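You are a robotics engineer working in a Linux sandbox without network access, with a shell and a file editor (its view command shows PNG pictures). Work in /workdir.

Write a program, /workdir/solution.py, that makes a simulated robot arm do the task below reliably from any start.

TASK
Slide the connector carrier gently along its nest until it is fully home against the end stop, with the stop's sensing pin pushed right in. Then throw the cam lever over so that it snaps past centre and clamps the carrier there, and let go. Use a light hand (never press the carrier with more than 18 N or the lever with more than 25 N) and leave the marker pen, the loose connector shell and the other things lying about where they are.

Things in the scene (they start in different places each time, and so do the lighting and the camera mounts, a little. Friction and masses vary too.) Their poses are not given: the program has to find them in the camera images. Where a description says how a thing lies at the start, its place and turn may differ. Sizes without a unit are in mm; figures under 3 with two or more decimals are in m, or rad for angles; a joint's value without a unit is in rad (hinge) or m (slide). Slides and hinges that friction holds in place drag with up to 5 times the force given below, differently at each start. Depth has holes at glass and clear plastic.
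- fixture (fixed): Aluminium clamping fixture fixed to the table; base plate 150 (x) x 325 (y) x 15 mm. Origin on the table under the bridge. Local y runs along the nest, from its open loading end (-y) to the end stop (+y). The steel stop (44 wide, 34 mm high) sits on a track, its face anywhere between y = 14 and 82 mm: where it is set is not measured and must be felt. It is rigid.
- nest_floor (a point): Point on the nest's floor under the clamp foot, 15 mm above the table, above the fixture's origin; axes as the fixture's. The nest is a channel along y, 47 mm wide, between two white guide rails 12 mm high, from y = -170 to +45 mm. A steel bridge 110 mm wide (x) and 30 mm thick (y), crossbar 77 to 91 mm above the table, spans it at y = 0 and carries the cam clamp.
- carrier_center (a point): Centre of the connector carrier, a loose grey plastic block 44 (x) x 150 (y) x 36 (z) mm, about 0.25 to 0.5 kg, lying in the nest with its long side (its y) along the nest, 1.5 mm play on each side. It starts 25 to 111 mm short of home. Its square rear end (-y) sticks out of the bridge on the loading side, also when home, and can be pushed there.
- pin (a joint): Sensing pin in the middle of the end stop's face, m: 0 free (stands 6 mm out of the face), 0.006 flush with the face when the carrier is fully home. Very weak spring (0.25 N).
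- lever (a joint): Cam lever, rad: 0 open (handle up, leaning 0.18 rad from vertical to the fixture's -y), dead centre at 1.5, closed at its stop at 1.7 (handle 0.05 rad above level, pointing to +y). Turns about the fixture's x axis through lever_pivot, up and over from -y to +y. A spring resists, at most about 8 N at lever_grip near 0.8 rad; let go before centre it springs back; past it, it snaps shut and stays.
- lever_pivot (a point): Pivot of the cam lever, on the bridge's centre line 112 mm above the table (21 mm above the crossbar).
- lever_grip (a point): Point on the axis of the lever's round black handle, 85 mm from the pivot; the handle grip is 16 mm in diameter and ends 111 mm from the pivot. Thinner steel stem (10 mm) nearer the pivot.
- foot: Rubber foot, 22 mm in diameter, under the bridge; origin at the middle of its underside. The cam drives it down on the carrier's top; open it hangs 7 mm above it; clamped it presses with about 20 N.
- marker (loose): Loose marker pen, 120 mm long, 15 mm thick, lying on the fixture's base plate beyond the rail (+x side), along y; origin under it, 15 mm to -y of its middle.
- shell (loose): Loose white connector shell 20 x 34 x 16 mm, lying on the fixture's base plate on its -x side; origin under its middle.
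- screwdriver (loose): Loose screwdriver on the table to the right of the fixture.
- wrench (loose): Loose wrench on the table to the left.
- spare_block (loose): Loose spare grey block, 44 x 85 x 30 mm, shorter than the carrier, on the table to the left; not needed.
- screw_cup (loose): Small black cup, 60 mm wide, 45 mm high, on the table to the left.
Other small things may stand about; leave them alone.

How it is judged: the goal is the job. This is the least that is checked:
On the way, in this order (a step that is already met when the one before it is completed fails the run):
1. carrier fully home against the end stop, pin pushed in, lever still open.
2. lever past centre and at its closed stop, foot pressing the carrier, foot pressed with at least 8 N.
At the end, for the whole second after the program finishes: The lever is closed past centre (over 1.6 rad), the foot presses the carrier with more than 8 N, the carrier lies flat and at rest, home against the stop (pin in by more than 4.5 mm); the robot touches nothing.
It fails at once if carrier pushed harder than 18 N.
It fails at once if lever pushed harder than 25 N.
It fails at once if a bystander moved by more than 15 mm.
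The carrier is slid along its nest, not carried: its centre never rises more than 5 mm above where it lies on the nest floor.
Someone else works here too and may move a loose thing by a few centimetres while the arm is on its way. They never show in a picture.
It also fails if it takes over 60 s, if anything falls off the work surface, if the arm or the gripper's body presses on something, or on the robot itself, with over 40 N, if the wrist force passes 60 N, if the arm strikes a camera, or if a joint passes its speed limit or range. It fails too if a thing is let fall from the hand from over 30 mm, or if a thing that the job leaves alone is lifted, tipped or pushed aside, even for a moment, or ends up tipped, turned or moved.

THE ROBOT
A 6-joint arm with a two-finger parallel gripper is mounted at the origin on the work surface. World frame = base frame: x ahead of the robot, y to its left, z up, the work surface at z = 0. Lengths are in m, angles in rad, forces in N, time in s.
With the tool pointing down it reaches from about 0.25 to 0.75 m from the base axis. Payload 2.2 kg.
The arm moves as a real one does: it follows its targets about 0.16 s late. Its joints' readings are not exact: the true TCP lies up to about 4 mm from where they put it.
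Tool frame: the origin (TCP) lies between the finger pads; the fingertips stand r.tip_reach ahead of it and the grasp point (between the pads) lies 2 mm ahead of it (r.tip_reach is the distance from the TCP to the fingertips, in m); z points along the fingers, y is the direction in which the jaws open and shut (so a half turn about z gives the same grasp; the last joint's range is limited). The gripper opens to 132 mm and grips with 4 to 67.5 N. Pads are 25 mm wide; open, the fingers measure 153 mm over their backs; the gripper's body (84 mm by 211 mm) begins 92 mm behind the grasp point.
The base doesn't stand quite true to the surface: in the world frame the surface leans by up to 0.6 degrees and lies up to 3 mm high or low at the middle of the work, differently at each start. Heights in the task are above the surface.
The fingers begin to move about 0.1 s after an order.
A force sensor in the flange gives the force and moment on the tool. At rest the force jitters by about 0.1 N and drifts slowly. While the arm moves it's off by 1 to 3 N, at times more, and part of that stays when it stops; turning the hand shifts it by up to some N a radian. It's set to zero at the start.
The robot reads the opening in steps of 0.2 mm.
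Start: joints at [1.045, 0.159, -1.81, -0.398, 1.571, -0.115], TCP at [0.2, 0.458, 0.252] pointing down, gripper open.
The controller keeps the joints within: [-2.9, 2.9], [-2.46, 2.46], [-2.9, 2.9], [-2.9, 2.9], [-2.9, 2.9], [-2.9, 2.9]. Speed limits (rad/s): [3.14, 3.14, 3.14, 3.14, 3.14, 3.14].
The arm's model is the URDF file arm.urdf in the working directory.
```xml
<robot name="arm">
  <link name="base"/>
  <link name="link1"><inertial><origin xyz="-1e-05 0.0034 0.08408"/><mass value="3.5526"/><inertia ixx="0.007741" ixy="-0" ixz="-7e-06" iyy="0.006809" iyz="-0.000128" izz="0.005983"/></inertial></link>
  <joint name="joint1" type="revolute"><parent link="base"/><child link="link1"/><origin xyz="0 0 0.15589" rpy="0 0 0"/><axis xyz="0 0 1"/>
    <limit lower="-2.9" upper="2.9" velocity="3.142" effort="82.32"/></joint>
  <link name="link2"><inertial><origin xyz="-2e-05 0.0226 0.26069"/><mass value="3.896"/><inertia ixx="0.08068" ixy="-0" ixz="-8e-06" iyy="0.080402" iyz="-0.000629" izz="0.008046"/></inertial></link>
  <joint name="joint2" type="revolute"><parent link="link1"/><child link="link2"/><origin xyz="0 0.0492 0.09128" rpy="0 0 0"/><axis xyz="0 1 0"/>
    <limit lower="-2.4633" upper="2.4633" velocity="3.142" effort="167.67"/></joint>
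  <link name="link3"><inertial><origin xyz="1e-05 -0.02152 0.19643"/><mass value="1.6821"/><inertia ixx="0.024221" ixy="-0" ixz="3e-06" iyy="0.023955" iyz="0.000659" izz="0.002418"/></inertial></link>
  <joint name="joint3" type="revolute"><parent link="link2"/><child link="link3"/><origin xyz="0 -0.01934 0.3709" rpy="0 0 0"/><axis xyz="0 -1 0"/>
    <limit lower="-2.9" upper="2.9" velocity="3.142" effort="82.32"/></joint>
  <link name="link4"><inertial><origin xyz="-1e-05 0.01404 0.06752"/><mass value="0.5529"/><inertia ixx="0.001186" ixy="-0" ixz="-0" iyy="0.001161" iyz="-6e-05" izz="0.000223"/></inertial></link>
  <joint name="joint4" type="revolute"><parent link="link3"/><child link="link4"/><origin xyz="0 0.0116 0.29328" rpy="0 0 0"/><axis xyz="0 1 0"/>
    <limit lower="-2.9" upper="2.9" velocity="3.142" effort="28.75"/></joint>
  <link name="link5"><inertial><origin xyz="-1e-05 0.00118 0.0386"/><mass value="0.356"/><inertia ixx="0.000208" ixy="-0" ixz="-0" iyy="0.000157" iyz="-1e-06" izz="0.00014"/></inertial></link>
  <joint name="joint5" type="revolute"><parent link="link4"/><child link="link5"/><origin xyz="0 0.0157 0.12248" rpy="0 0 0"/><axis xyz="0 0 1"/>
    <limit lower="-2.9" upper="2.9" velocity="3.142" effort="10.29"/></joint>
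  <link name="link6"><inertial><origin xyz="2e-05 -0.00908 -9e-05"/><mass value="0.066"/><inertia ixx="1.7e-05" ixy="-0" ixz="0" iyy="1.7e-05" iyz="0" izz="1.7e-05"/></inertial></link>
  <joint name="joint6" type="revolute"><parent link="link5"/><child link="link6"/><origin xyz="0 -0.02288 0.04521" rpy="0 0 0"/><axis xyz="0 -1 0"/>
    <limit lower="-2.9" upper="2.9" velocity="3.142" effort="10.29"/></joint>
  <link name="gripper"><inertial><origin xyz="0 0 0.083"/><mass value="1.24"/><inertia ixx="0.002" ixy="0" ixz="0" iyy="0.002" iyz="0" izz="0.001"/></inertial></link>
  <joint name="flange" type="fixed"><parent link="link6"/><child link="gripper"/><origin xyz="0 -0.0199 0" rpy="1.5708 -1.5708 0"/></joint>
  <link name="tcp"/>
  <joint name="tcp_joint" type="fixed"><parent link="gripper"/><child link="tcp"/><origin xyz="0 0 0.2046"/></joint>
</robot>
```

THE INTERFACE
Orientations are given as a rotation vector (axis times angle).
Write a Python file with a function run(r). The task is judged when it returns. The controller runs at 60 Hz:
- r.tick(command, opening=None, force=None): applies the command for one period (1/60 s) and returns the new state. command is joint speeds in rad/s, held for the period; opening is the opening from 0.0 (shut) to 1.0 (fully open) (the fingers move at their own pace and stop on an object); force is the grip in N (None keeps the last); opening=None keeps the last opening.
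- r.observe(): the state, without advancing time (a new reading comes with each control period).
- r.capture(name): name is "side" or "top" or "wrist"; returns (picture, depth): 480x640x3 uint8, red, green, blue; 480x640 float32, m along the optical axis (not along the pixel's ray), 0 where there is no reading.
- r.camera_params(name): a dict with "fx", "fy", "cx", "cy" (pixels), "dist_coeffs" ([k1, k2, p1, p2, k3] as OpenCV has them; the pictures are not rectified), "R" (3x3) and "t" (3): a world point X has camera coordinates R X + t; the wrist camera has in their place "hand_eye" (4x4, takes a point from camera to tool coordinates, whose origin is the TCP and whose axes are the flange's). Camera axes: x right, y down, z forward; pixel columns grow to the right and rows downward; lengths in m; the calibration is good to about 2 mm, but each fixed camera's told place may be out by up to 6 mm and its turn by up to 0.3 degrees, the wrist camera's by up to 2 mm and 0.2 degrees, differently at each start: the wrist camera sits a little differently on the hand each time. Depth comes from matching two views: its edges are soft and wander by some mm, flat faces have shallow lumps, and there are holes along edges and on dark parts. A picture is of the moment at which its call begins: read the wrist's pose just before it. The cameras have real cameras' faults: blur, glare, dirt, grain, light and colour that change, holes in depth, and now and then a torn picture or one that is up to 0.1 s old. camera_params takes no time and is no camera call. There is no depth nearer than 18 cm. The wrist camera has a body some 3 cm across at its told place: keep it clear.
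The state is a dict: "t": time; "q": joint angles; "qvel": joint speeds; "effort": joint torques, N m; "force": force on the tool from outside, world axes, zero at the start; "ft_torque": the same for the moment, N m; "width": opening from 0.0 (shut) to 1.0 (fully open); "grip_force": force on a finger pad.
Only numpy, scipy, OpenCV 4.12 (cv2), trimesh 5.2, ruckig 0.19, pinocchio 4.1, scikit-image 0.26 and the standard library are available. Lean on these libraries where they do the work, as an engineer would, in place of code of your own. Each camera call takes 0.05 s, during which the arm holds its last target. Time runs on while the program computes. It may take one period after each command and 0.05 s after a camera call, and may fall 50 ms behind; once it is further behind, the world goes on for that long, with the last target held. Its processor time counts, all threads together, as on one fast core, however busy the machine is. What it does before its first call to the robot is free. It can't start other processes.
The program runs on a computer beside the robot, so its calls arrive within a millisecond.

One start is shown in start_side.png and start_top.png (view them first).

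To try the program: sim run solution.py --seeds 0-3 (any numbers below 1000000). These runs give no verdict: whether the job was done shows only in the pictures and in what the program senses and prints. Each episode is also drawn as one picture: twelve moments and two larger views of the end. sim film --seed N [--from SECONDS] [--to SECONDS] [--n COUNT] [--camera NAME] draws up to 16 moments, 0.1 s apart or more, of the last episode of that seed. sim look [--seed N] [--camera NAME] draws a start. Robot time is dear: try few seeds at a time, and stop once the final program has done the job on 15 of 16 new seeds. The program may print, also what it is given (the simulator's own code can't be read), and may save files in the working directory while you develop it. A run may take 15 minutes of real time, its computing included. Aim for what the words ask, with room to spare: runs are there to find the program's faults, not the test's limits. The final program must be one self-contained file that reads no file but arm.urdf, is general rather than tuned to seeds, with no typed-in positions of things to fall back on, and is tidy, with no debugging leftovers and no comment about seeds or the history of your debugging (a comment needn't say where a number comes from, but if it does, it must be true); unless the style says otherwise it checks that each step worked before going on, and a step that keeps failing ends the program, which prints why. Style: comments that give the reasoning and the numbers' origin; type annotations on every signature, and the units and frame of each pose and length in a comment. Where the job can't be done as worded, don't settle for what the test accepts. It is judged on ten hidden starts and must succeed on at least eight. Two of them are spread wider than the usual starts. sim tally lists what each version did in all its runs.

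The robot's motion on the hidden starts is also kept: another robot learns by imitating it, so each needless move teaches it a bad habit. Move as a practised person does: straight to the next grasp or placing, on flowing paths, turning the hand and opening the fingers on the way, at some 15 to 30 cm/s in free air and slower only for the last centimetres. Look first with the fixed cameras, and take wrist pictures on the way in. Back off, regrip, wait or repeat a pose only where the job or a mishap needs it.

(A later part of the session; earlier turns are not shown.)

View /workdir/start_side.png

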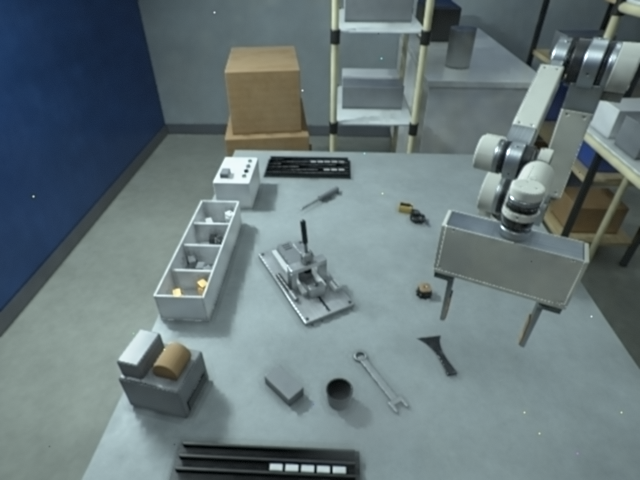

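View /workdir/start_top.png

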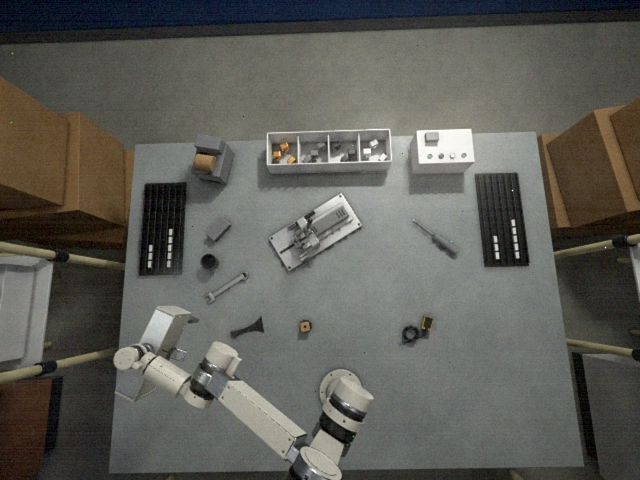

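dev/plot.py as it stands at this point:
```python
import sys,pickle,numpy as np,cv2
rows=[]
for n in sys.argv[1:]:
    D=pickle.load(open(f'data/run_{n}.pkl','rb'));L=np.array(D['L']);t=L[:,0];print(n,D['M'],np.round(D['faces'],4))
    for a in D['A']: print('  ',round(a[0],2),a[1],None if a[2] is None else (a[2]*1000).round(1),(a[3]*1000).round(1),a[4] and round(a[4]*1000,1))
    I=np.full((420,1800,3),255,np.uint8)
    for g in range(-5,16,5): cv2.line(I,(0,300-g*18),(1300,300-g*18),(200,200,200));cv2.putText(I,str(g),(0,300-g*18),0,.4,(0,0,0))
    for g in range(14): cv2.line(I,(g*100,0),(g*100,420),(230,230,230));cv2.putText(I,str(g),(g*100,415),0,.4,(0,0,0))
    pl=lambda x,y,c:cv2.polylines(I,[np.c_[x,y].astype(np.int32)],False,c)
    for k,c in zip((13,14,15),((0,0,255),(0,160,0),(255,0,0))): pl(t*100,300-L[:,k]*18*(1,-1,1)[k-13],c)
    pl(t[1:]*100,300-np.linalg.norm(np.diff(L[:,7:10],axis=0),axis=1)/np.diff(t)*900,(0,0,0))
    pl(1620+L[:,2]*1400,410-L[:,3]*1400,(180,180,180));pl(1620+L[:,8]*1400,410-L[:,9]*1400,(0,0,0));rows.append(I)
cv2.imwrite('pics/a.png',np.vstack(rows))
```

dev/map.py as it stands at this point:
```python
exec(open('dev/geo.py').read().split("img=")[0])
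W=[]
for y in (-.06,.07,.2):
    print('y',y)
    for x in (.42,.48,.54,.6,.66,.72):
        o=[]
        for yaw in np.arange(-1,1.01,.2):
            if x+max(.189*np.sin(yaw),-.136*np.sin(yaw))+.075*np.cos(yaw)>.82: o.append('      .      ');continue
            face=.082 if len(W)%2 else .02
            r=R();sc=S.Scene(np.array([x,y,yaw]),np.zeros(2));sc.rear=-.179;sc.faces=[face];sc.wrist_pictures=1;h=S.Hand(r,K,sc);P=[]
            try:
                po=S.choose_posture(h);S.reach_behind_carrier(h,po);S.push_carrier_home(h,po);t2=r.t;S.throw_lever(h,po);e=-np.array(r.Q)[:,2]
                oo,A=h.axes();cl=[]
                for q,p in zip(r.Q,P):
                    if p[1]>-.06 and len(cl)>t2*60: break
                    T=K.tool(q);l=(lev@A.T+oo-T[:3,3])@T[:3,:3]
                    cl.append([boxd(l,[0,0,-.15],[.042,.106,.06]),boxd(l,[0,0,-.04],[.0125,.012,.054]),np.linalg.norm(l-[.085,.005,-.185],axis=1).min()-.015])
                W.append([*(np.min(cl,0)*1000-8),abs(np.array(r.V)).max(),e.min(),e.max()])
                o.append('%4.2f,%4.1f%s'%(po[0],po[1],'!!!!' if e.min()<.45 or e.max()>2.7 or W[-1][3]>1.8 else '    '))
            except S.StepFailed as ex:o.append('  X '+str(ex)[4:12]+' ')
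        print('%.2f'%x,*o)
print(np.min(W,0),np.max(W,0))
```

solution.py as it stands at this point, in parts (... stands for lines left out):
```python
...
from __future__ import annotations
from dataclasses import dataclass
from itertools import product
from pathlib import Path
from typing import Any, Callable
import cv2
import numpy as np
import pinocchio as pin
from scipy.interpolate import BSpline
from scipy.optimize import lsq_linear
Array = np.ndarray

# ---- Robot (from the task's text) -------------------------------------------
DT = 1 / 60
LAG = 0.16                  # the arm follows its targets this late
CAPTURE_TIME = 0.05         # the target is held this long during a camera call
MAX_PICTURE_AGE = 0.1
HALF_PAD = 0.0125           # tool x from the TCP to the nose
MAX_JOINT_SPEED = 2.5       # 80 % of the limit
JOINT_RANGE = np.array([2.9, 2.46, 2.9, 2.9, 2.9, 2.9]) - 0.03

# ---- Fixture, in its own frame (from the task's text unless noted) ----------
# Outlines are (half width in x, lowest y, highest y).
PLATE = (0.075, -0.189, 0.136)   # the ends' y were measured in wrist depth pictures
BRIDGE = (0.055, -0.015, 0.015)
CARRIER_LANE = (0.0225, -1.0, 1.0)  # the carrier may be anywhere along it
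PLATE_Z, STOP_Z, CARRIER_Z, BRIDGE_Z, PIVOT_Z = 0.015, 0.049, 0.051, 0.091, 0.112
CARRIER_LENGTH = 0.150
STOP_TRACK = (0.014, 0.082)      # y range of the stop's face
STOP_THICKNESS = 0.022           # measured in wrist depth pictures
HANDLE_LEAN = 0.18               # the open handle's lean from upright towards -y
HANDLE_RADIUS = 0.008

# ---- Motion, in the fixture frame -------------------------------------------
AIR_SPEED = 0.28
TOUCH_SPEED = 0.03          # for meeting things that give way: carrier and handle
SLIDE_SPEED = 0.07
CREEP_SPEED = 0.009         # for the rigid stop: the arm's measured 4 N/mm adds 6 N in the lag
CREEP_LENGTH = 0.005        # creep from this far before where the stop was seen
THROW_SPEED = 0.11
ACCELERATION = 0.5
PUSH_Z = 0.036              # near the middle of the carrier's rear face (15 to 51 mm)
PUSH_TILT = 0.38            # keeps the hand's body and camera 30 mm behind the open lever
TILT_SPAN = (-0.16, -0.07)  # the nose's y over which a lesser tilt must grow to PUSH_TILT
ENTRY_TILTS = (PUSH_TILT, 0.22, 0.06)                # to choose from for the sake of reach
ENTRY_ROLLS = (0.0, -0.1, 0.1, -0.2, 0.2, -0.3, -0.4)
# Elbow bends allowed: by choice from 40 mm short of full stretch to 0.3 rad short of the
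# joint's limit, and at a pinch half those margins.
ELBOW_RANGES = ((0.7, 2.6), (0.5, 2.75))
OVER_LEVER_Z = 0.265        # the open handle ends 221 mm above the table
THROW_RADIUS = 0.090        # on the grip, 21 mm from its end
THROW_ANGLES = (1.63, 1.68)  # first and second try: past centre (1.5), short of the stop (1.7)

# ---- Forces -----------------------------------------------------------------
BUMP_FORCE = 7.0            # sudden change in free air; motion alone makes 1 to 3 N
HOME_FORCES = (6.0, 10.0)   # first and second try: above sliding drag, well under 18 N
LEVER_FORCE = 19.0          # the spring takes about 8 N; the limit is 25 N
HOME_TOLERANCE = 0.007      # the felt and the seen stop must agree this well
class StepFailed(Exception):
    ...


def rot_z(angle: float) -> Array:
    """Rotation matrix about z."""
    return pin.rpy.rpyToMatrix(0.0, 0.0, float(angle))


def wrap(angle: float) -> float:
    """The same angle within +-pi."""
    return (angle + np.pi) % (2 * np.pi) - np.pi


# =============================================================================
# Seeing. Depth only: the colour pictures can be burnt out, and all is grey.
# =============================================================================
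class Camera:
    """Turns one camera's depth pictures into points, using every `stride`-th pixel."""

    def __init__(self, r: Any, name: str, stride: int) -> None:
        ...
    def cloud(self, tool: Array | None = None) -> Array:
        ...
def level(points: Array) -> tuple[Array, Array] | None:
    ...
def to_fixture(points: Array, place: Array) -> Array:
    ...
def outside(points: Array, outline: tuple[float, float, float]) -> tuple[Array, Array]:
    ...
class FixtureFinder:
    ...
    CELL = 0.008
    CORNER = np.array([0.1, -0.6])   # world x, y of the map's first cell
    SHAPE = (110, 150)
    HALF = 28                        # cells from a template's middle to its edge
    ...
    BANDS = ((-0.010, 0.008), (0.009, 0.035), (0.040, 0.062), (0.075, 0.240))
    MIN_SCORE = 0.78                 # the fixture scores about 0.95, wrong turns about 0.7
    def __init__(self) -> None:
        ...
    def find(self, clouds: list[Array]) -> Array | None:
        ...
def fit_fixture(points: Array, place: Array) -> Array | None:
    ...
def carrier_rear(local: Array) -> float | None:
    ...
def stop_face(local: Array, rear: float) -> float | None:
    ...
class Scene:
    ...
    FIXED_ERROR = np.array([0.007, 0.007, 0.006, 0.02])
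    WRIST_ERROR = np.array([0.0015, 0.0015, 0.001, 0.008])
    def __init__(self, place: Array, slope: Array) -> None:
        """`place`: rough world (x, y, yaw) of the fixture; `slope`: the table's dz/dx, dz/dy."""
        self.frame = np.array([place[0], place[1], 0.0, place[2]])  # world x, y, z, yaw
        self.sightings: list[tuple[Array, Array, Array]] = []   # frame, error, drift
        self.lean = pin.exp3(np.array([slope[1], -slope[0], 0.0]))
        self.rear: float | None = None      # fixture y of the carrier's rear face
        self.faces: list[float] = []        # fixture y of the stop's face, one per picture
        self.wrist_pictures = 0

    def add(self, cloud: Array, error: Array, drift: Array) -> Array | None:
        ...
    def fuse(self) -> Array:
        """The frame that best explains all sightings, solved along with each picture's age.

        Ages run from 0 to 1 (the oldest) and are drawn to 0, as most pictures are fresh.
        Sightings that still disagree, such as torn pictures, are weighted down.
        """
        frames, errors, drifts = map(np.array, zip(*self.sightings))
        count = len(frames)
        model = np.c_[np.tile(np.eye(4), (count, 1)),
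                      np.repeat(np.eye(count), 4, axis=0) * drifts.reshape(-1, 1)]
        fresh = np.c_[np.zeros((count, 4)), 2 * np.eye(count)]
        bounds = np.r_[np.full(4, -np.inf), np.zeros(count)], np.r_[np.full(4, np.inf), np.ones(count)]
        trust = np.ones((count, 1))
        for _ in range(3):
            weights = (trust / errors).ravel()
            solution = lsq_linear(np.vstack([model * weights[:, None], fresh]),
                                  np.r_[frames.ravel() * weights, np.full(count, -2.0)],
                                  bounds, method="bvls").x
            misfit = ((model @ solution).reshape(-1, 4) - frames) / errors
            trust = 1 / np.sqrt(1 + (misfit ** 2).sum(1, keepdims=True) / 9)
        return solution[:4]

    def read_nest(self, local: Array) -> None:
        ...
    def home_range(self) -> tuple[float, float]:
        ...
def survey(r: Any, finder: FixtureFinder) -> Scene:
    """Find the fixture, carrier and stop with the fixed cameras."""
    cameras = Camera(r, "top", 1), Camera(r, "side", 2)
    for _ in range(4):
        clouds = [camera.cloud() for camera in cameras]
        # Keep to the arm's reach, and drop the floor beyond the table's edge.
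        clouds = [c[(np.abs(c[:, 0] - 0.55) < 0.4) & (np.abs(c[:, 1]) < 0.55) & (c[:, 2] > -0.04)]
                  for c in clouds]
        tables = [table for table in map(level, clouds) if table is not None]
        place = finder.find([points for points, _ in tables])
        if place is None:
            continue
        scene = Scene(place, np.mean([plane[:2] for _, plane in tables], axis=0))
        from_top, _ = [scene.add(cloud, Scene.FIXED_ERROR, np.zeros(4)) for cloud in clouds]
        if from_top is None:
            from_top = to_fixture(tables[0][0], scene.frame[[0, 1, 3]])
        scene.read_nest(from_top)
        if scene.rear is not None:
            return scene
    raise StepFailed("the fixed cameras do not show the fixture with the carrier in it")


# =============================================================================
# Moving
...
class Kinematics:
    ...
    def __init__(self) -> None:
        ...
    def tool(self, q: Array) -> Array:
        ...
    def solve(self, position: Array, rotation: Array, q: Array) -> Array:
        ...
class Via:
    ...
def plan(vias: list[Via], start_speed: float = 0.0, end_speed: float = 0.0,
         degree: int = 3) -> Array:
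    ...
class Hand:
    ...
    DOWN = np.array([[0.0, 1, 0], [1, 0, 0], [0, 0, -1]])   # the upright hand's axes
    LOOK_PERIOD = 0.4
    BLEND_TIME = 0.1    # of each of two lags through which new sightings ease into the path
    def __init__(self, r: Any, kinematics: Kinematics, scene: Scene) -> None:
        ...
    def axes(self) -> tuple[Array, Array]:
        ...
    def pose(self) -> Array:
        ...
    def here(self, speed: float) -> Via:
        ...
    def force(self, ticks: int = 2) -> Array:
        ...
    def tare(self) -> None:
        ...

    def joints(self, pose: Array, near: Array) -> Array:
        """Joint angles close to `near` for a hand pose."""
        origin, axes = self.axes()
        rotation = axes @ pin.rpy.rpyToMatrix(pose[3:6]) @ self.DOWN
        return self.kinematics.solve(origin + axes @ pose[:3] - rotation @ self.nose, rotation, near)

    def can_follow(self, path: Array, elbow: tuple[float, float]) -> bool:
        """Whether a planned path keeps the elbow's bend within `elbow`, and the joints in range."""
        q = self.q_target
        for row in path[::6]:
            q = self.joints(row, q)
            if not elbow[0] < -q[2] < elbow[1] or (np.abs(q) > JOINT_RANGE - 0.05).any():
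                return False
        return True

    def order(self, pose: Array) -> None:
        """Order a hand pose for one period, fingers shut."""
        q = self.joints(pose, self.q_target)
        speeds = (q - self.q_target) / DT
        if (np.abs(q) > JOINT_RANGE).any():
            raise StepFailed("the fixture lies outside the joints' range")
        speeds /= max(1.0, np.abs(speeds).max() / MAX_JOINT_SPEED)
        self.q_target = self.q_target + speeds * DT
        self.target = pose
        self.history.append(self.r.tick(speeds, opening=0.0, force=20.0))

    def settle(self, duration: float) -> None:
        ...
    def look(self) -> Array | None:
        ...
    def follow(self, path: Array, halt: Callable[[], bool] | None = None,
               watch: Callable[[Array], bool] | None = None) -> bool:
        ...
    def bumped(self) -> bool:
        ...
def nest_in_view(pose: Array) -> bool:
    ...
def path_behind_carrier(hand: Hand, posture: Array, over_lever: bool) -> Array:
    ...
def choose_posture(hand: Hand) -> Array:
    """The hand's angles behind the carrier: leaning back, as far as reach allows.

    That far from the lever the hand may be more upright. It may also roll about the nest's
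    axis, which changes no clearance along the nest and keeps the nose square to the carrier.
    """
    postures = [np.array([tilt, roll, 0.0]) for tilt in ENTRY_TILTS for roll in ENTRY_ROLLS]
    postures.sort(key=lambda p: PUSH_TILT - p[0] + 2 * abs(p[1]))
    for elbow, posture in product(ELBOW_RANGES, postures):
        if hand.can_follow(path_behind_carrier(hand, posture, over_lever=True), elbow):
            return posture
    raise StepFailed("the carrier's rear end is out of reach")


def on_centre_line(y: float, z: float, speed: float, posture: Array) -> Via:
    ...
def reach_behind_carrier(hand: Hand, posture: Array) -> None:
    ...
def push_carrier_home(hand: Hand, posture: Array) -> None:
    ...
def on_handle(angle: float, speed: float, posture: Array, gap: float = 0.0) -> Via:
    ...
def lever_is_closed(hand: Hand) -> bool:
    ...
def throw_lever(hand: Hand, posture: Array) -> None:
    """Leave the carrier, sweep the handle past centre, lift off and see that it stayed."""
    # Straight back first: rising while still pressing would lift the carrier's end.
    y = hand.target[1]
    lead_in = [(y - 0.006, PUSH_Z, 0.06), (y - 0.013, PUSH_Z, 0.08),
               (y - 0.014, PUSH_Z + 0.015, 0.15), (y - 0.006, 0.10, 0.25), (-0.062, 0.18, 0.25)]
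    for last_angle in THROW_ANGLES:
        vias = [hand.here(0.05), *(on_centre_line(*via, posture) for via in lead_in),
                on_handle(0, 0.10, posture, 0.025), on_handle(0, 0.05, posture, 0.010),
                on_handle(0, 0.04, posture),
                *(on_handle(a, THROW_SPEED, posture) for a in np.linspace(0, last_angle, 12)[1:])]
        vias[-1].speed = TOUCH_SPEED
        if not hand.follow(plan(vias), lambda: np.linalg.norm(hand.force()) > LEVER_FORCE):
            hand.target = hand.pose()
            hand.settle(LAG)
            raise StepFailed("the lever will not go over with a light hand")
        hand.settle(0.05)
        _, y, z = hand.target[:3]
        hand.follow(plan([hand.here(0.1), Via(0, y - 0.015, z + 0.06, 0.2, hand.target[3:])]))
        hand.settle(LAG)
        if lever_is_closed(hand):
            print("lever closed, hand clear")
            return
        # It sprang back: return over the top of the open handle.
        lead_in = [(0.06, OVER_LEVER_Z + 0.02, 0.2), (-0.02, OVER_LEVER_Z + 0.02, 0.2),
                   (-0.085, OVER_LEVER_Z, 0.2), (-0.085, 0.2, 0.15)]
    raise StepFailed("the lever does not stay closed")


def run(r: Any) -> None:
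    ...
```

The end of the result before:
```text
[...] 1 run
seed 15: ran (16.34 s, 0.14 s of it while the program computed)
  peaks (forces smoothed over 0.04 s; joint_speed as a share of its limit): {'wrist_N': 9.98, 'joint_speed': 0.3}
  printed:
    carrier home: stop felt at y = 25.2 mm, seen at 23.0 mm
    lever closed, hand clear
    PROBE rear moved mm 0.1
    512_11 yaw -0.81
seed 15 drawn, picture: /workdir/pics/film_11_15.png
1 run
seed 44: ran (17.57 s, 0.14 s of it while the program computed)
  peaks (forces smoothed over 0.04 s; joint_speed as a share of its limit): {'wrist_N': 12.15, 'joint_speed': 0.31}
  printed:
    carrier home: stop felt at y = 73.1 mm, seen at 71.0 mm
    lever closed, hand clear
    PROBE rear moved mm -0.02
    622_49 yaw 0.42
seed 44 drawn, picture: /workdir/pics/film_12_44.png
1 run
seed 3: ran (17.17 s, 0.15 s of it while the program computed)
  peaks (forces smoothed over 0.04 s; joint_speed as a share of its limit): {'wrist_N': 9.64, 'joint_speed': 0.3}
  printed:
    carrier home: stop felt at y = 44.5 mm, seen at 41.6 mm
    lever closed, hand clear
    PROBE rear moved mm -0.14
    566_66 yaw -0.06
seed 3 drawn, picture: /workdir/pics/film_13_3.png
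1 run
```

```bash
cd /workdir; python3 dev/plot.py 475_139 512_11 622_49 566_66; cat > dev/fin.py <<'E'
import sys;sys.path.insert(0,'/workdir')
import solution as S,pickle,numpy as np,cv2
K=S.Kinematics();rows=[]
for n in sys.argv[1:]:
    D=pickle.load(open(f'data/run_{n}.pkl','rb'));name,im,dep,c,st=D['I'][-1]
    class R:
        camera_params=lambda s,n:c;capture=lambda s,n:(im,dep)
    P=S.Camera(R(),'wrist',2).cloud(K.tool(st['q']));f=D['frame'];P,_=S.level(P[abs(P[:,:2]-f[:2]).max(1)<.3]);x,y,z=S.to_fixture(P,f[[0,1,3]]).T
    k=(abs(x)<.012)&(y>.05)&(y<.115)&(z>.102)&(z<.162);print(n,k.sum(),np.median(z[k]).round(4),np.median(x[k]).round(4))
    d=cv2.applyColorMap(np.clip((dep-.2)/.25*255,0,255).astype(np.uint8),cv2.COLORMAP_TURBO);d[dep==0]=0
    rows.append(np.vstack([cv2.resize(a[150:330,250:380],None,fx=2,fy=2) for a in(im[...,::-1],d)]))
cv2.imwrite('pics/b.png',np.hstack(rows))
E
python3 dev/fin.py 538_110 475_139 512_11 622_49 566_66
```

View /workdir/pics/a.png

View /workdir/pics/b.png

```text
475_139 [('push_carrier_home', 4.5917), ('throw_lever', 7.1417), ('lever_is_closed', 11.575), ('probe', 11.625)] [0.0542 0.0532 0.0534]
   0.26 True [482.1 140.   -3.2 734.3] [482.1 140.   -3.2 734.3] -165.6
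   0.26 True [481.5 139.9   2.6 744.4] [ 4.818e+02  1.399e+02 -3.000e-01  7.394e+02] None
   2.39 True [4.747e+02 1.403e+02 4.000e-01 7.535e+02] [4.752e+02 1.403e+02 4.000e-01 7.504e+02] None
   2.79 True [479.4 131.2  -2.2 767.6] [4.752e+02 1.394e+02 6.000e-01 7.504e+02] None
   3.19 True [475.5 137.8   1.5 747.6] [475.4 138.8   0.9 749.6] -163.3
   3.59 True [475.7 136.9  -9.1 749.1] [4.754e+02 1.385e+02 7.000e-01 7.492e+02] -163.9
   11.62 True [4.751e+02 1.385e+02 7.000e-01 7.573e+02] [4.753e+02 1.385e+02 7.000e-01 7.508e+02] None
512_11 [('push_carrier_home', 4.575), ('throw_lever', 6.625), ('lever_is_closed', 11.1083), ('probe', 11.1583)] [0.0224 0.023  0.0237]
   0.24 True [ 515.5    9.5   -2.  -814.6] [ 515.5    9.5   -2.  -814.6] -160.2
   0.24 True [ 512.6    9.8   -4.8 -830.8] [ 514.     9.6   -3.4 -822.7] None
   2.16 True [ 512.7   11.3   -3.6 -810.5] [ 512.8   11.2   -3.6 -813.3] -159.5
   2.56 True [ 512.1   11.2   -3.3 -811.7] [ 512.5   11.2   -3.4 -812.6] -161.4
   2.96 True [ 511.5   -3.3  -12.7 -815.5] [ 512.1   11.    -3.6 -811.5] -158.5
   3.36 True [ 510.9   11.7   -2.4 -808.6] [ 511.8   11.2   -3.2 -810.8] -159.1
   3.76 True [ 511.2   11.8   -6.9 -808.5] [ 511.7   11.3   -3.4 -810.4] -159.5
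   11.16 True [ 513.2    9.6   -2.5 -801.5] [ 511.9   11.1   -3.2 -809.2] None
622_49 [('push_carrier_home', 5.1583), ('throw_lever', 8.0083), ('lever_is_closed', 12.425), ('probe', 12.475)] [0.0725 0.071  0.071 ]
   0.24 True [630.3  46.8  -2.4 401.2] [630.3  46.8  -2.4 401.2] -165.5
   0.24 True [626.2  45.8   3.7 418.5] [6.283e+02 4.630e+01 6.000e-01 4.099e+02] None
   2.92 True [ 6.279e+02  4.350e+01 -6.000e-01  4.269e+02] [ 6.280e+02  4.370e+01 -5.000e-01  4.231e+02] -167.3
   3.33 True [6.215e+02 4.970e+01 6.000e-01 4.160e+02] [6.223e+02 4.930e+01 3.000e-01 4.161e+02] -165.2
   3.73 True [621.7  48.9   0.7 413.2] [6.221e+02 4.920e+01 5.000e-01 4.151e+02] -166.4
   4.12 True [623.5  46.6 -10.6 412.5] [6.219e+02 4.910e+01 3.000e-01 4.143e+02] -165.5
   12.47 True [6.221e+02 4.930e+01 2.000e-01 4.207e+02] [6.219e+02 4.920e+01 3.000e-01 4.155e+02] None
566_66 [('push_carrier_home', 4.8667), ('throw_lever', 7.5167), ('lever_is_closed', 11.9667), ('probe', 12.0167)] [0.0411 0.0416 0.0422]
   0.25 True [570.3  59.6  -4.1 -71. ] [570.3  59.6  -4.1 -71. ] -177.5
   0.25 True [569.3  67.    2.9 -66.2] [569.8  63.3  -0.6 -68.6] None
   2.53 True [575.6  55.8  -3.9 -55. ] [573.   59.2  -3.5 -59.9] None
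   2.93 True [569.7  60.2  -4.3 -56.4] [570.7  60.6  -3.8 -59.1] -176.9
   3.33 True [565.6  66.2  -1.7 -61.9] [566.9  65.6  -2.5 -62.1] -174.8
   3.73 True [566.1  64.3 -11.3 -64.1] [566.3  66.   -2.6 -62.8] -175.2
   4.13 True [565.4  66.1  -4.8 -62.4] [566.1  66.   -2.7 -62.7] -173.9
   12.02 True [567.3  67.2  -2.8 -55.2] [566.3  66.2  -2.8 -61.6] None
538_110 327 0.1225 0.0006
475_139 309 0.1225 -0.0009
512_11 323 0.1225 0.0022
622_49 317 0.1221 0.0001
566_66 326 0.1224 -0.0007
```

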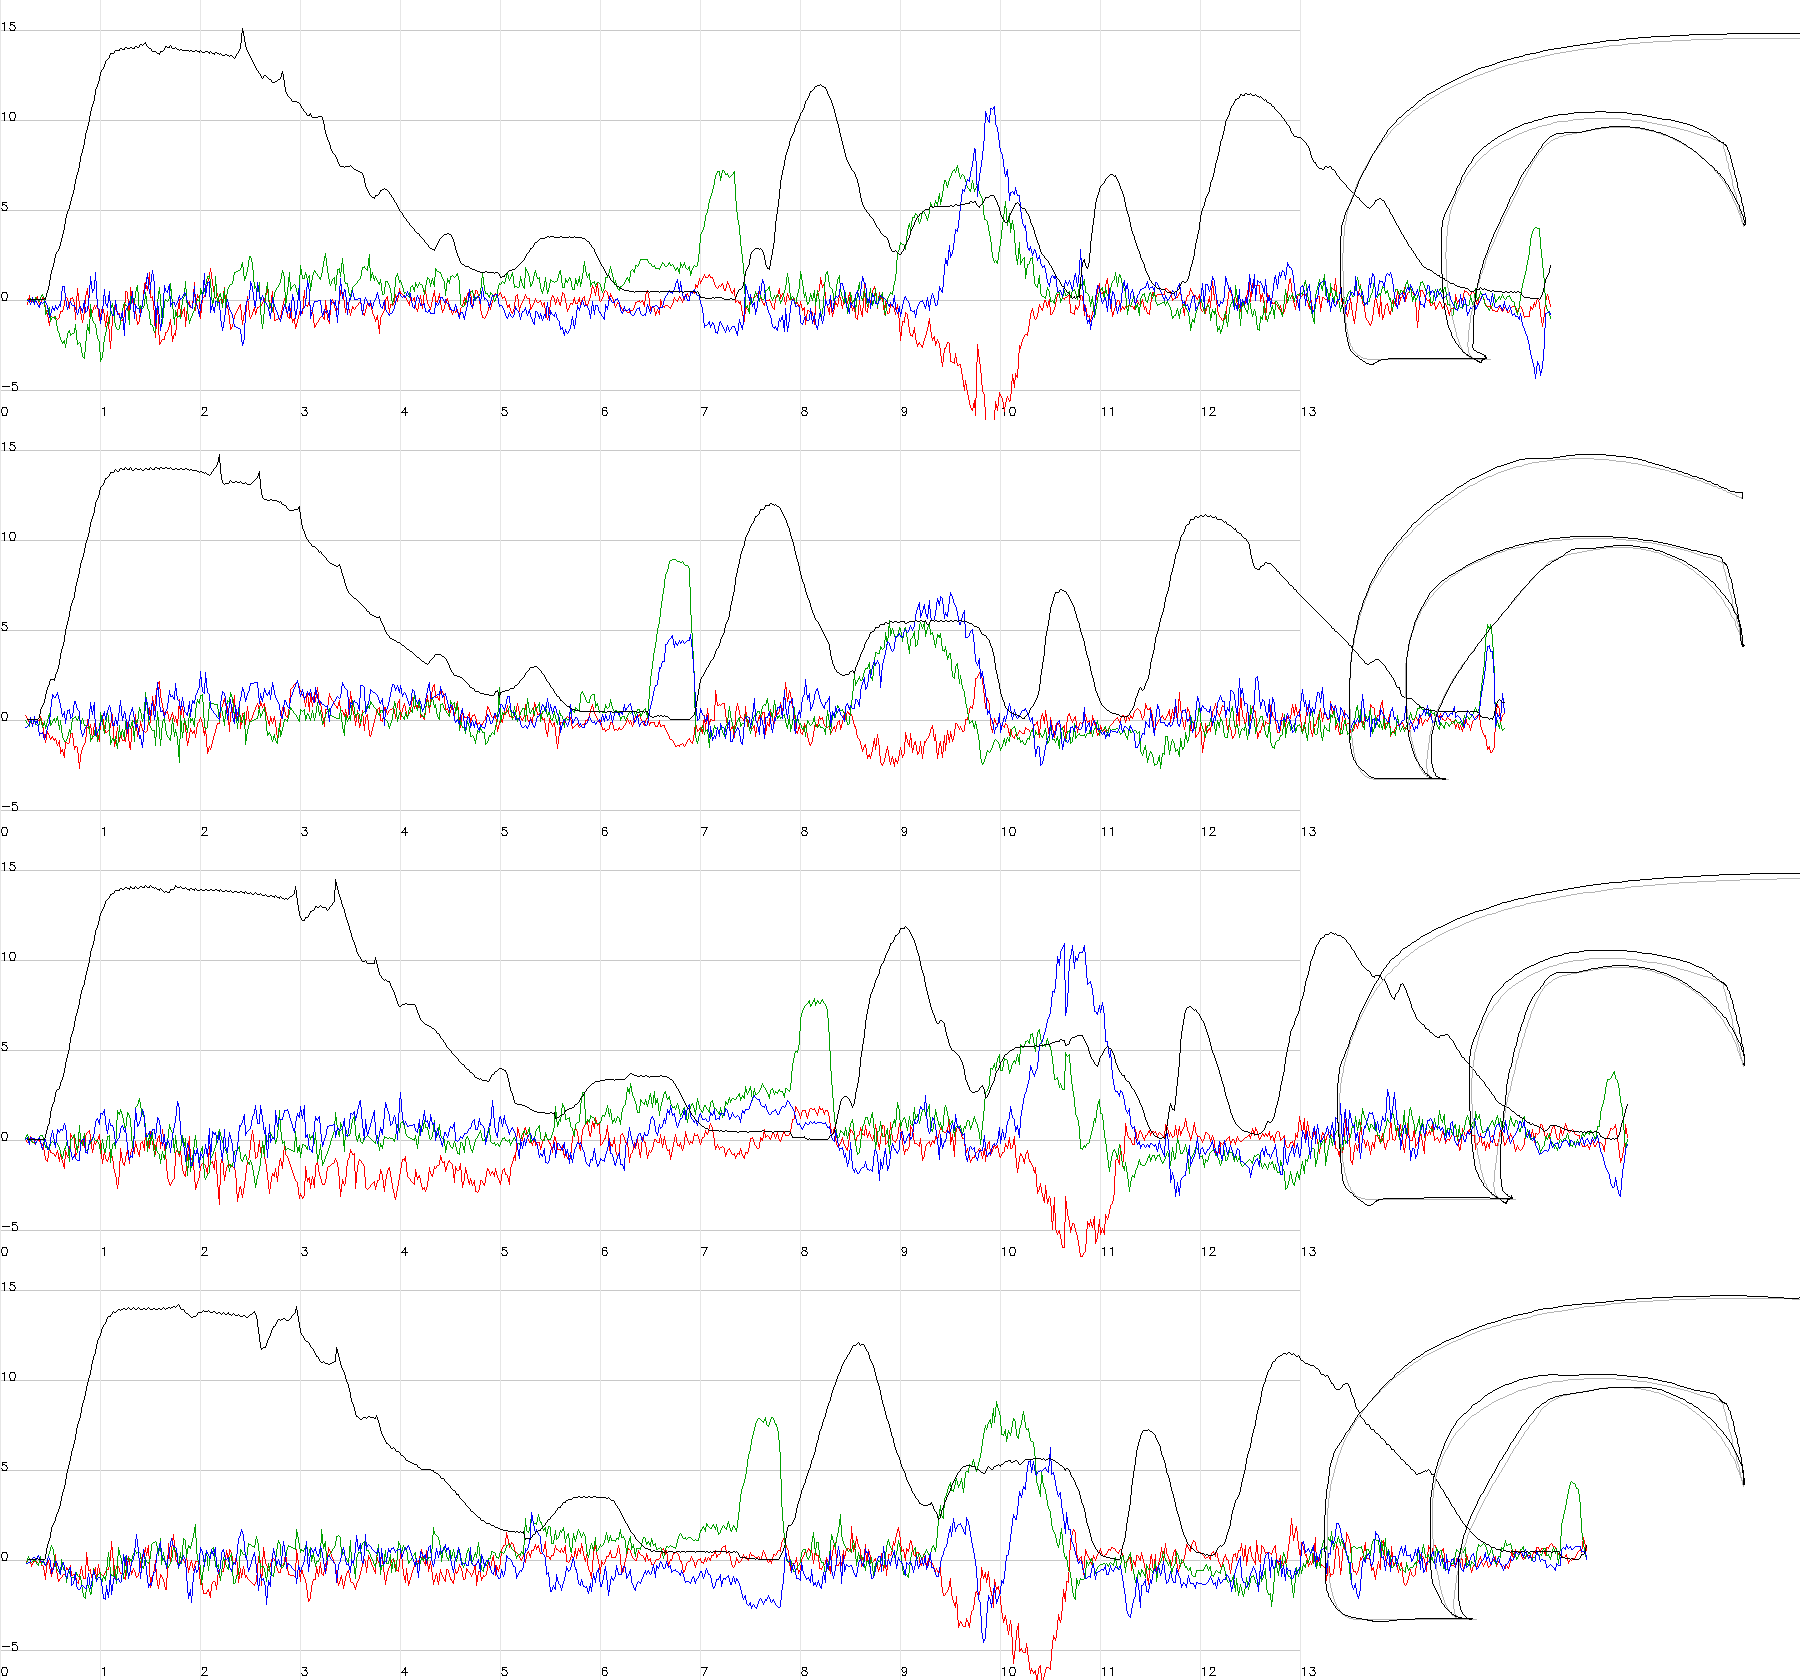

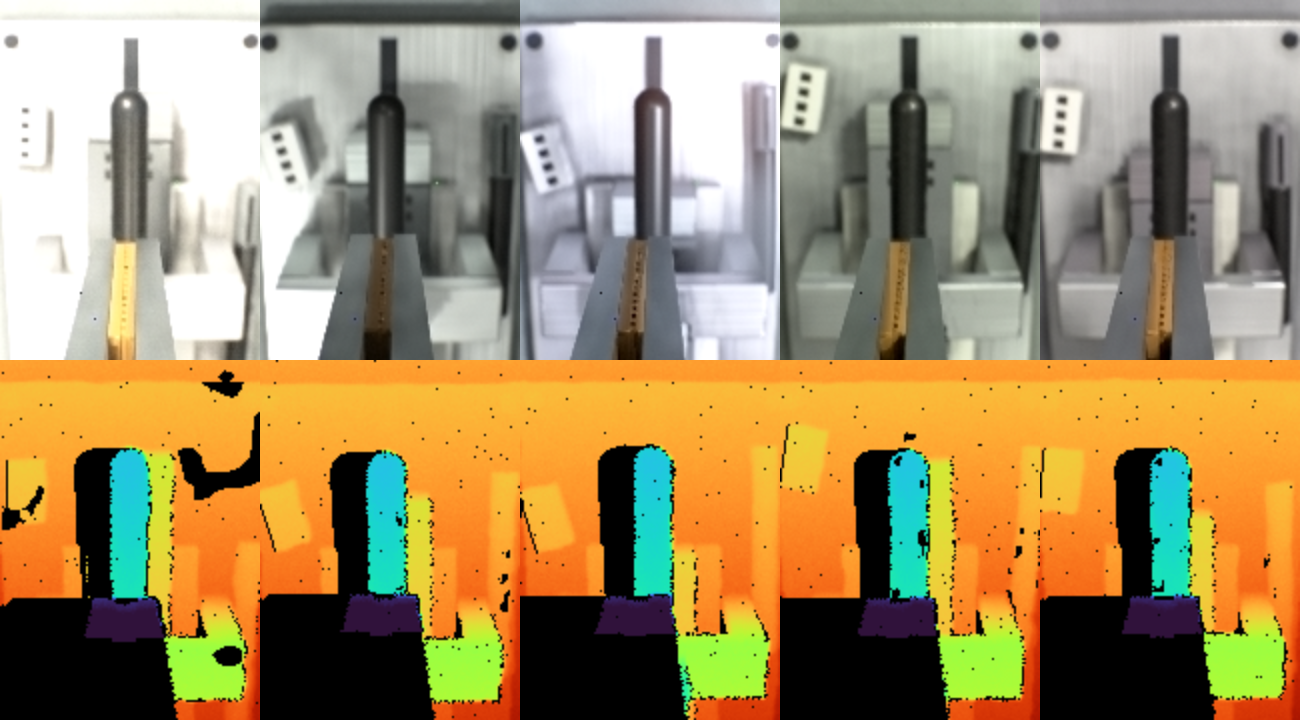

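```bash
cd /workdir; cat > dev/obs.py <<'E'
exec(open('dev/geo.py').read().split("img=")[0])
import pickle,glob
C=[]
for f in glob.glob('data/cap*'):
    d=pickle.load(open(f,'rb'))
    class Q:
        camera_params=lambda s,n:d[n][1];capture=lambda s,n:d[n][0]
    c=S.Camera(Q(),'top',1).cloud();c=c[(c[:,0]>.1)&(c[:,0]<1)&(abs(c[:,1])<.6)&(c[:,2]>-.04)];c,_=S.level(c)
    b=c[(c[:,0]>.72)&(c[:,1]<-.25)&(c[:,2]>.06)];n=c[(c[:,0]>.74)&(abs(c[:,1])<.2)&(c[:,2]>.06)]
    print('box',np.percentile(b,[1,50,99.5],axis=0).round(3).tolist(),'bins',np.percentile(n,[1,99.5],axis=0).round(3).tolist())
    C.append(c[(c[:,2]>.015)&((c[:,0]>.78)|(c[:,1]<-.27)|((c[:,0]<.3)&(c[:,1]<.15)&(c[:,2]<.07)))][::3])
C=np.vstack(C)
for x,y,yaw in [(.68,-.03,.1),(.68,-.07,.1),(.70,-.07,0),(.64,-.07,.3),(.62,-.05,.5),(.66,.05,.4),(.5,-.06,-.8),(.48,.05,-.8),(.48,-.06,-.4)]:
    r=R();sc=S.Scene(np.array([x,y,yaw]),np.zeros(2));sc.rear=-.179;sc.faces=[.05];sc.wrist_pictures=1;h=S.Hand(r,K,sc);P=[]
    po=S.choose_posture(h);S.reach_behind_carrier(h,po);cl=[]
    for q in r.Q[-90::3]:
        T=K.tool(q);l=(C-T[:3,3])@T[:3,:3];cl.append([boxd(l,[0,0,-.15],[.042,.106,.06]),boxd(l,[0,0,-.04],[.0125,.012,.054])])
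    print((x,y,yaw),po,(np.min(cl,0)*1000).round())
E
python3 dev/obs.py
```

```text
box [[0.784, -0.506, 0.062], [0.841, -0.397, 0.11], [0.913, -0.304, 0.135]] bins [[0.803, -0.196, 0.06], [0.945, 0.198, 0.092]]
box [[0.779, -0.503, 0.063], [0.837, -0.394, 0.108], [0.913, -0.3, 0.132]] bins [[0.799, -0.196, 0.06], [0.939, 0.197, 0.091]]
box [[0.779, -0.489, 0.063], [0.836, -0.381, 0.107], [0.911, -0.288, 0.132]] bins [[0.799, -0.198, 0.06], [0.939, 0.198, 0.091]]
box [[0.778, -0.505, 0.064], [0.835, -0.395, 0.11], [0.906, -0.299, 0.135]] bins [[0.799, -0.196, 0.06], [0.937, 0.196, 0.09]]
box [[0.787, -0.503, 0.063], [0.843, -0.395, 0.109], [0.916, -0.301, 0.132]] bins [[0.807, -0.194, 0.06], [0.947, 0.198, 0.091]]
box [[0.789, -0.498, 0.063], [0.845, -0.391, 0.107], [0.922, -0.297, 0.13]] bins [[0.808, -0.193, 0.06], [0.947, 0.197, 0.091]]
Traceback (most recent call last):
  File "/workdir/dev/obs.py", line 15, in <module>
    po=S.choose_posture(h);S.reach_behind_carrier(h,po);cl=[]
                           ~~~~~~~~~~~~~~~~~~~~~~^^^^^^
  File "/workdir/solution.py", line 593, in reach_behind_carrier
    if hand.follow(path, hand.bumped, nest_in_view) and hand.scene.wrist_pictures:
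       ~~~~~~~~~~~^^^^^^^^^^^^^^^^^^^^^^^^^^^^^^^^^
  File "/workdir/solution.py", line 530, in follow
    self.order(pose)
    ~~~~~~~~~~^^^^^^
  File "/workdir/solution.py", line 491, in order
    self.history.append(self.r.tick(speeds, opening=0.0, force=20.0))
                        ~~~~~~~~~~~^^^^^^^^^^^^^^^^^^^^^^^^^^^^^^^^^
  File "<string>", line 11, in tick
NameError: name 'face' is not defined. Did you mean: 'force'?
```

```bash
cd /workdir; sed -i 's/^C=\[\]/C=[];face=.05/' dev/obs.py; python3 dev/obs.py | tail -9
```

```text
(0.68, -0.03, 0.1) [0.22 0.   0.  ] [12. 69.]
(0.68, -0.07, 0.1) [0.06 0.   0.  ] [17. 62.]
(0.7, -0.07, 0) [0.06 0.   0.  ] [16. 65.]
(0.64, -0.07, 0.3) [0.06 0.   0.  ] [23. 58.]
(0.62, -0.05, 0.5) [ 0.06 -0.1   0.  ] [48. 53.]
(0.66, 0.05, 0.4) [0.06 0.   0.  ] [47. 34.]
(0.5, -0.06, -0.8) [0.38 0.   0.  ] [100. 114.]
(0.48, 0.05, -0.8) [0.06 0.1  0.  ] [171. 159.]
(0.48, -0.06, -0.4) [0.38 0.   0.  ] [79. 72.]
```

```bash
cd /workdir; python3 - <<'E'
s=open('solution.py').read()
def rep(a,b):
    global s
    assert s.count(a)==1,a
    s=s.replace(a,b)
rep("""# Elbow bends allowed: by choice from 40 mm short of full stretch to 0.3 rad short of the
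# joint's limit, and at a pinch half those margins.
ELBOW_RANGES = ((0.7, 2.6), (0.5, 2.75))
""","""# (Least elbow bend, most elbow bend, room around the hand's body). By choice the arm stays
# 40 mm short of full stretch and 0.3 rad short of the elbow's limit; at a pinch half that.
MARGINS = ((0.7, 2.6, 0.025), (0.5, 2.75, 0.010))
""")
rep("MAX_JOINT_SPEED =","""# The hand's body as a box in the tool frame, from 90 mm behind the TCP back to the flange.
BODY_MIDDLE, BODY_HALF = np.array([0.0, 0.0, -0.147]), np.array([0.042, 0.106, 0.057])
MAX_JOINT_SPEED =""")
rep("        self.wrist_pictures = 0\n","        self.obstacles = np.empty((0, 3))   # fixture frame: tall things near the loading end\n        self.wrist_pictures = 0\n")
rep('''        if scene.rear is not None:
            return scene
''','''        if scene.rear is not None:
            # The hand's body stays above 6 cm, and within 25 cm of the carrier's rear end.
            near = np.hypot(from_top[:, 0], from_top[:, 1] - scene.rear) < 0.25
            off_plate = outside(from_top, PLATE)[0] > 0.01
            scene.obstacles = from_top[near & off_plate & (from_top[:, 2] > 0.06)]
            return scene
''')
a=s.index("    def can_follow");b=s.index("    def order(")
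s=s[:a]+'''    def can_follow(self, path: Array, least_bend: float, most_bend: float, room: float) -> bool:
        """Whether a planned path suits the joints and leaves `room` around the hand's body."""
        origin, axes = self.axes()
        obstacles = self.scene.obstacles @ axes.T + origin
        q = self.q_target
        for row in path[::6]:
            q = self.joints(row, q)
            tool = self.kinematics.tool(q)
            beyond = np.abs((obstacles - tool[:3, 3]) @ tool[:3, :3] - BODY_MIDDLE) - BODY_HALF
            # A few stray depth points do not make an obstacle.
            crowded = np.count_nonzero(np.linalg.norm(np.maximum(beyond, 0), axis=1) < room) > 3
            if crowded or not least_bend < -q[2] < most_bend or (np.abs(q) > JOINT_RANGE).any():
                return False
        return True

'''+s[b:]
rep("for elbow, posture in product(ELBOW_RANGES, postures)","for margins, posture in product(MARGINS, postures)")
rep("over_lever=True), elbow)","over_lever=True), *margins)")
rep("as far as reach allows","as far as reach and room allow")
rep("for the sake of reach","for reach and room")
rep('''        if (np.abs(q) > JOINT_RANGE).any():
            raise''','''        if (np.abs(q) > JOINT_LIMITS - 0.02).any():
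            raise''')
rep("JOINT_RANGE = np.array([2.9, 2.46, 2.9, 2.9, 2.9, 2.9]) - 0.03","JOINT_LIMITS = np.array([2.9, 2.46, 2.9, 2.9, 2.9, 2.9])")
rep('''            if crowded or not least_bend < -q[2] < most_bend or (np.abs(q) > JOINT_RANGE).any():
''','''            in_range = (np.abs(q) < JOINT_LIMITS - 0.08).all() and least_bend < -q[2] < most_bend
            if crowded or not in_range:
''')
rep("STOP_THICKNESS = 0.022 ","STOP_THICKNESS = 0.020 ")
rep("PUSH_Z = 0.036              # near the middle of the carrier's rear face (15 to 51 mm)","PUSH_Z = 0.039              # on the carrier's rear face (15 to 51 mm), fingers above the rails")
rep("        hand.settle(0.05)\n","")
rep('''def wrap(angle: float) -> float:
    """The same angle within +-pi."""
    return (angle + np.pi) % (2 * np.pi) - np.pi


''','')
rep('''        bounds = np.r_[np.full(4, -np.inf), np.zeros(count)], np.r_[np.full(4, np.inf), np.ones(count)]
''','''        bounds = np.array([(-np.inf, np.inf)] * 4 + [(0.0, 1.0)] * count).T
''')
rep("        trust = np","        trust = np") if 0 else 0
s=s.replace("bounds, method=","tuple(bounds), method=")
open('solution.py','w').write(s)
E
sed -i 's/h=S.Hand(r,K,sc);P=\[\]$/h=S.Hand(r,K,sc);P=[];o=S.to_fixture(C[::2],[x,y,yaw]);sc.obstacles=o[(o[:,2]>.06)\&(np.hypot(o[:,0],o[:,1]+.179)<.25)]/; s/(.68,-.03,.1),/(.68,-.03,.1),(.66,-.06,0),(.68,-.05,-.1),(.7,.1,0),/' dev/obs.py; python3 dev/obs.py | tail -12
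sed -i 's/^PROBE=True/PROBE=False/' dev/log.py; sim run dev/log.py --seeds 23;  sim run dev/log.py --seeds 5-8
```

```text
(0.68, -0.03, 0.1) [0.06 0.   0.  ] [32. 71.]
(0.66, -0.06, 0) [0.22 0.   0.  ] [25. 97.]
(0.68, -0.05, -0.1) [0.38 0.   0.  ] [ 23. 103.]
(0.7, 0.1, 0) [0.38 0.   0.  ] [26. 86.]
(0.68, -0.07, 0.1) [ 0.06 -0.1   0.  ] [30. 62.]
(0.7, -0.07, 0) [ 0.22 -0.1   0.  ] [21. 65.]
(0.64, -0.07, 0.3) [0.06 0.   0.  ] [26. 58.]
(0.62, -0.05, 0.5) [ 0.06 -0.1   0.  ] [50. 54.]
(0.66, 0.05, 0.4) [0.06 0.   0.  ] [50. 34.]
(0.5, -0.06, -0.8) [0.38 0.   0.  ] [102. 115.]
(0.48, 0.05, -0.8) [0.06 0.1  0.  ] [173. 159.]
(0.48, -0.06, -0.4) [0.38 0.   0.  ] [82. 73.]
seed 23: ran (13.7 s, 0.28 s of it while the program computed)
  peaks (forces smoothed over 0.04 s; joint_speed as a share of its limit): {'wrist_N': 11.31, 'joint_speed': 0.27}
  printed:
    carrier home: stop felt at y = 45.8 mm, seen at 45.7 mm
    lever closed, hand clear
    651_-43 yaw 0.16
seed 23 drawn, picture: /workdir/pics/film_14_23.png
1 run
seed 5: ran (12.7 s, 0.15 s of it while the program computed)
  peaks (forces smoothed over 0.04 s; joint_speed as a share of its limit): {'wrist_N': 8.22, 'joint_speed': 0.3}
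  printed:
    carrier home: stop felt at y = 39.3 mm, seen at 40.0 mm
    lever closed, hand clear
    612_77 yaw 0.07
seed 6: ran (13.53 s, 0.15 s of it while the program computed)
  peaks (forces smoothed over 0.04 s; joint_speed as a share of its limit): {'wrist_N': 8.79, 'joint_speed': 0.29}
  printed:
    carrier home: stop felt at y = 58.4 mm, seen at 56.8 mm
    lever closed, hand clear
    651_48 yaw 0.1
seed 7: ran (12.88 s, 0.2 s of it while the program computed)
  peaks (forces smoothed over 0.04 s; joint_speed as a share of its limit): {'wrist_N': 8.92, 'joint_speed': 0.34}
  printed:
    carrier home: stop felt at y = 74.7 mm, seen at 73.6 mm
    lever closed, hand clear
    492_189 yaw 0.02
seed 8: ran (12.84 s, 0.16 s of it while the program computed)
  peaks (forces smoothed over 0.04 s; joint_speed as a share of its limit): {'wrist_N': 9.3, 'joint_speed': 0.34}
  printed:
    carrier home: stop felt at y = 18.3 mm, seen at 17.1 mm
    lever closed, hand clear
    528_67 yaw 0.26
seed 5 drawn, picture: /workdir/pics/film_18_5.png
seed 6 drawn, picture: /workdir/pics/film_18_6.png
seed 7 drawn, picture: /workdir/pics/film_18_7.png
seed 8 drawn, picture: /workdir/pics/film_18_8.png
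4 run
```

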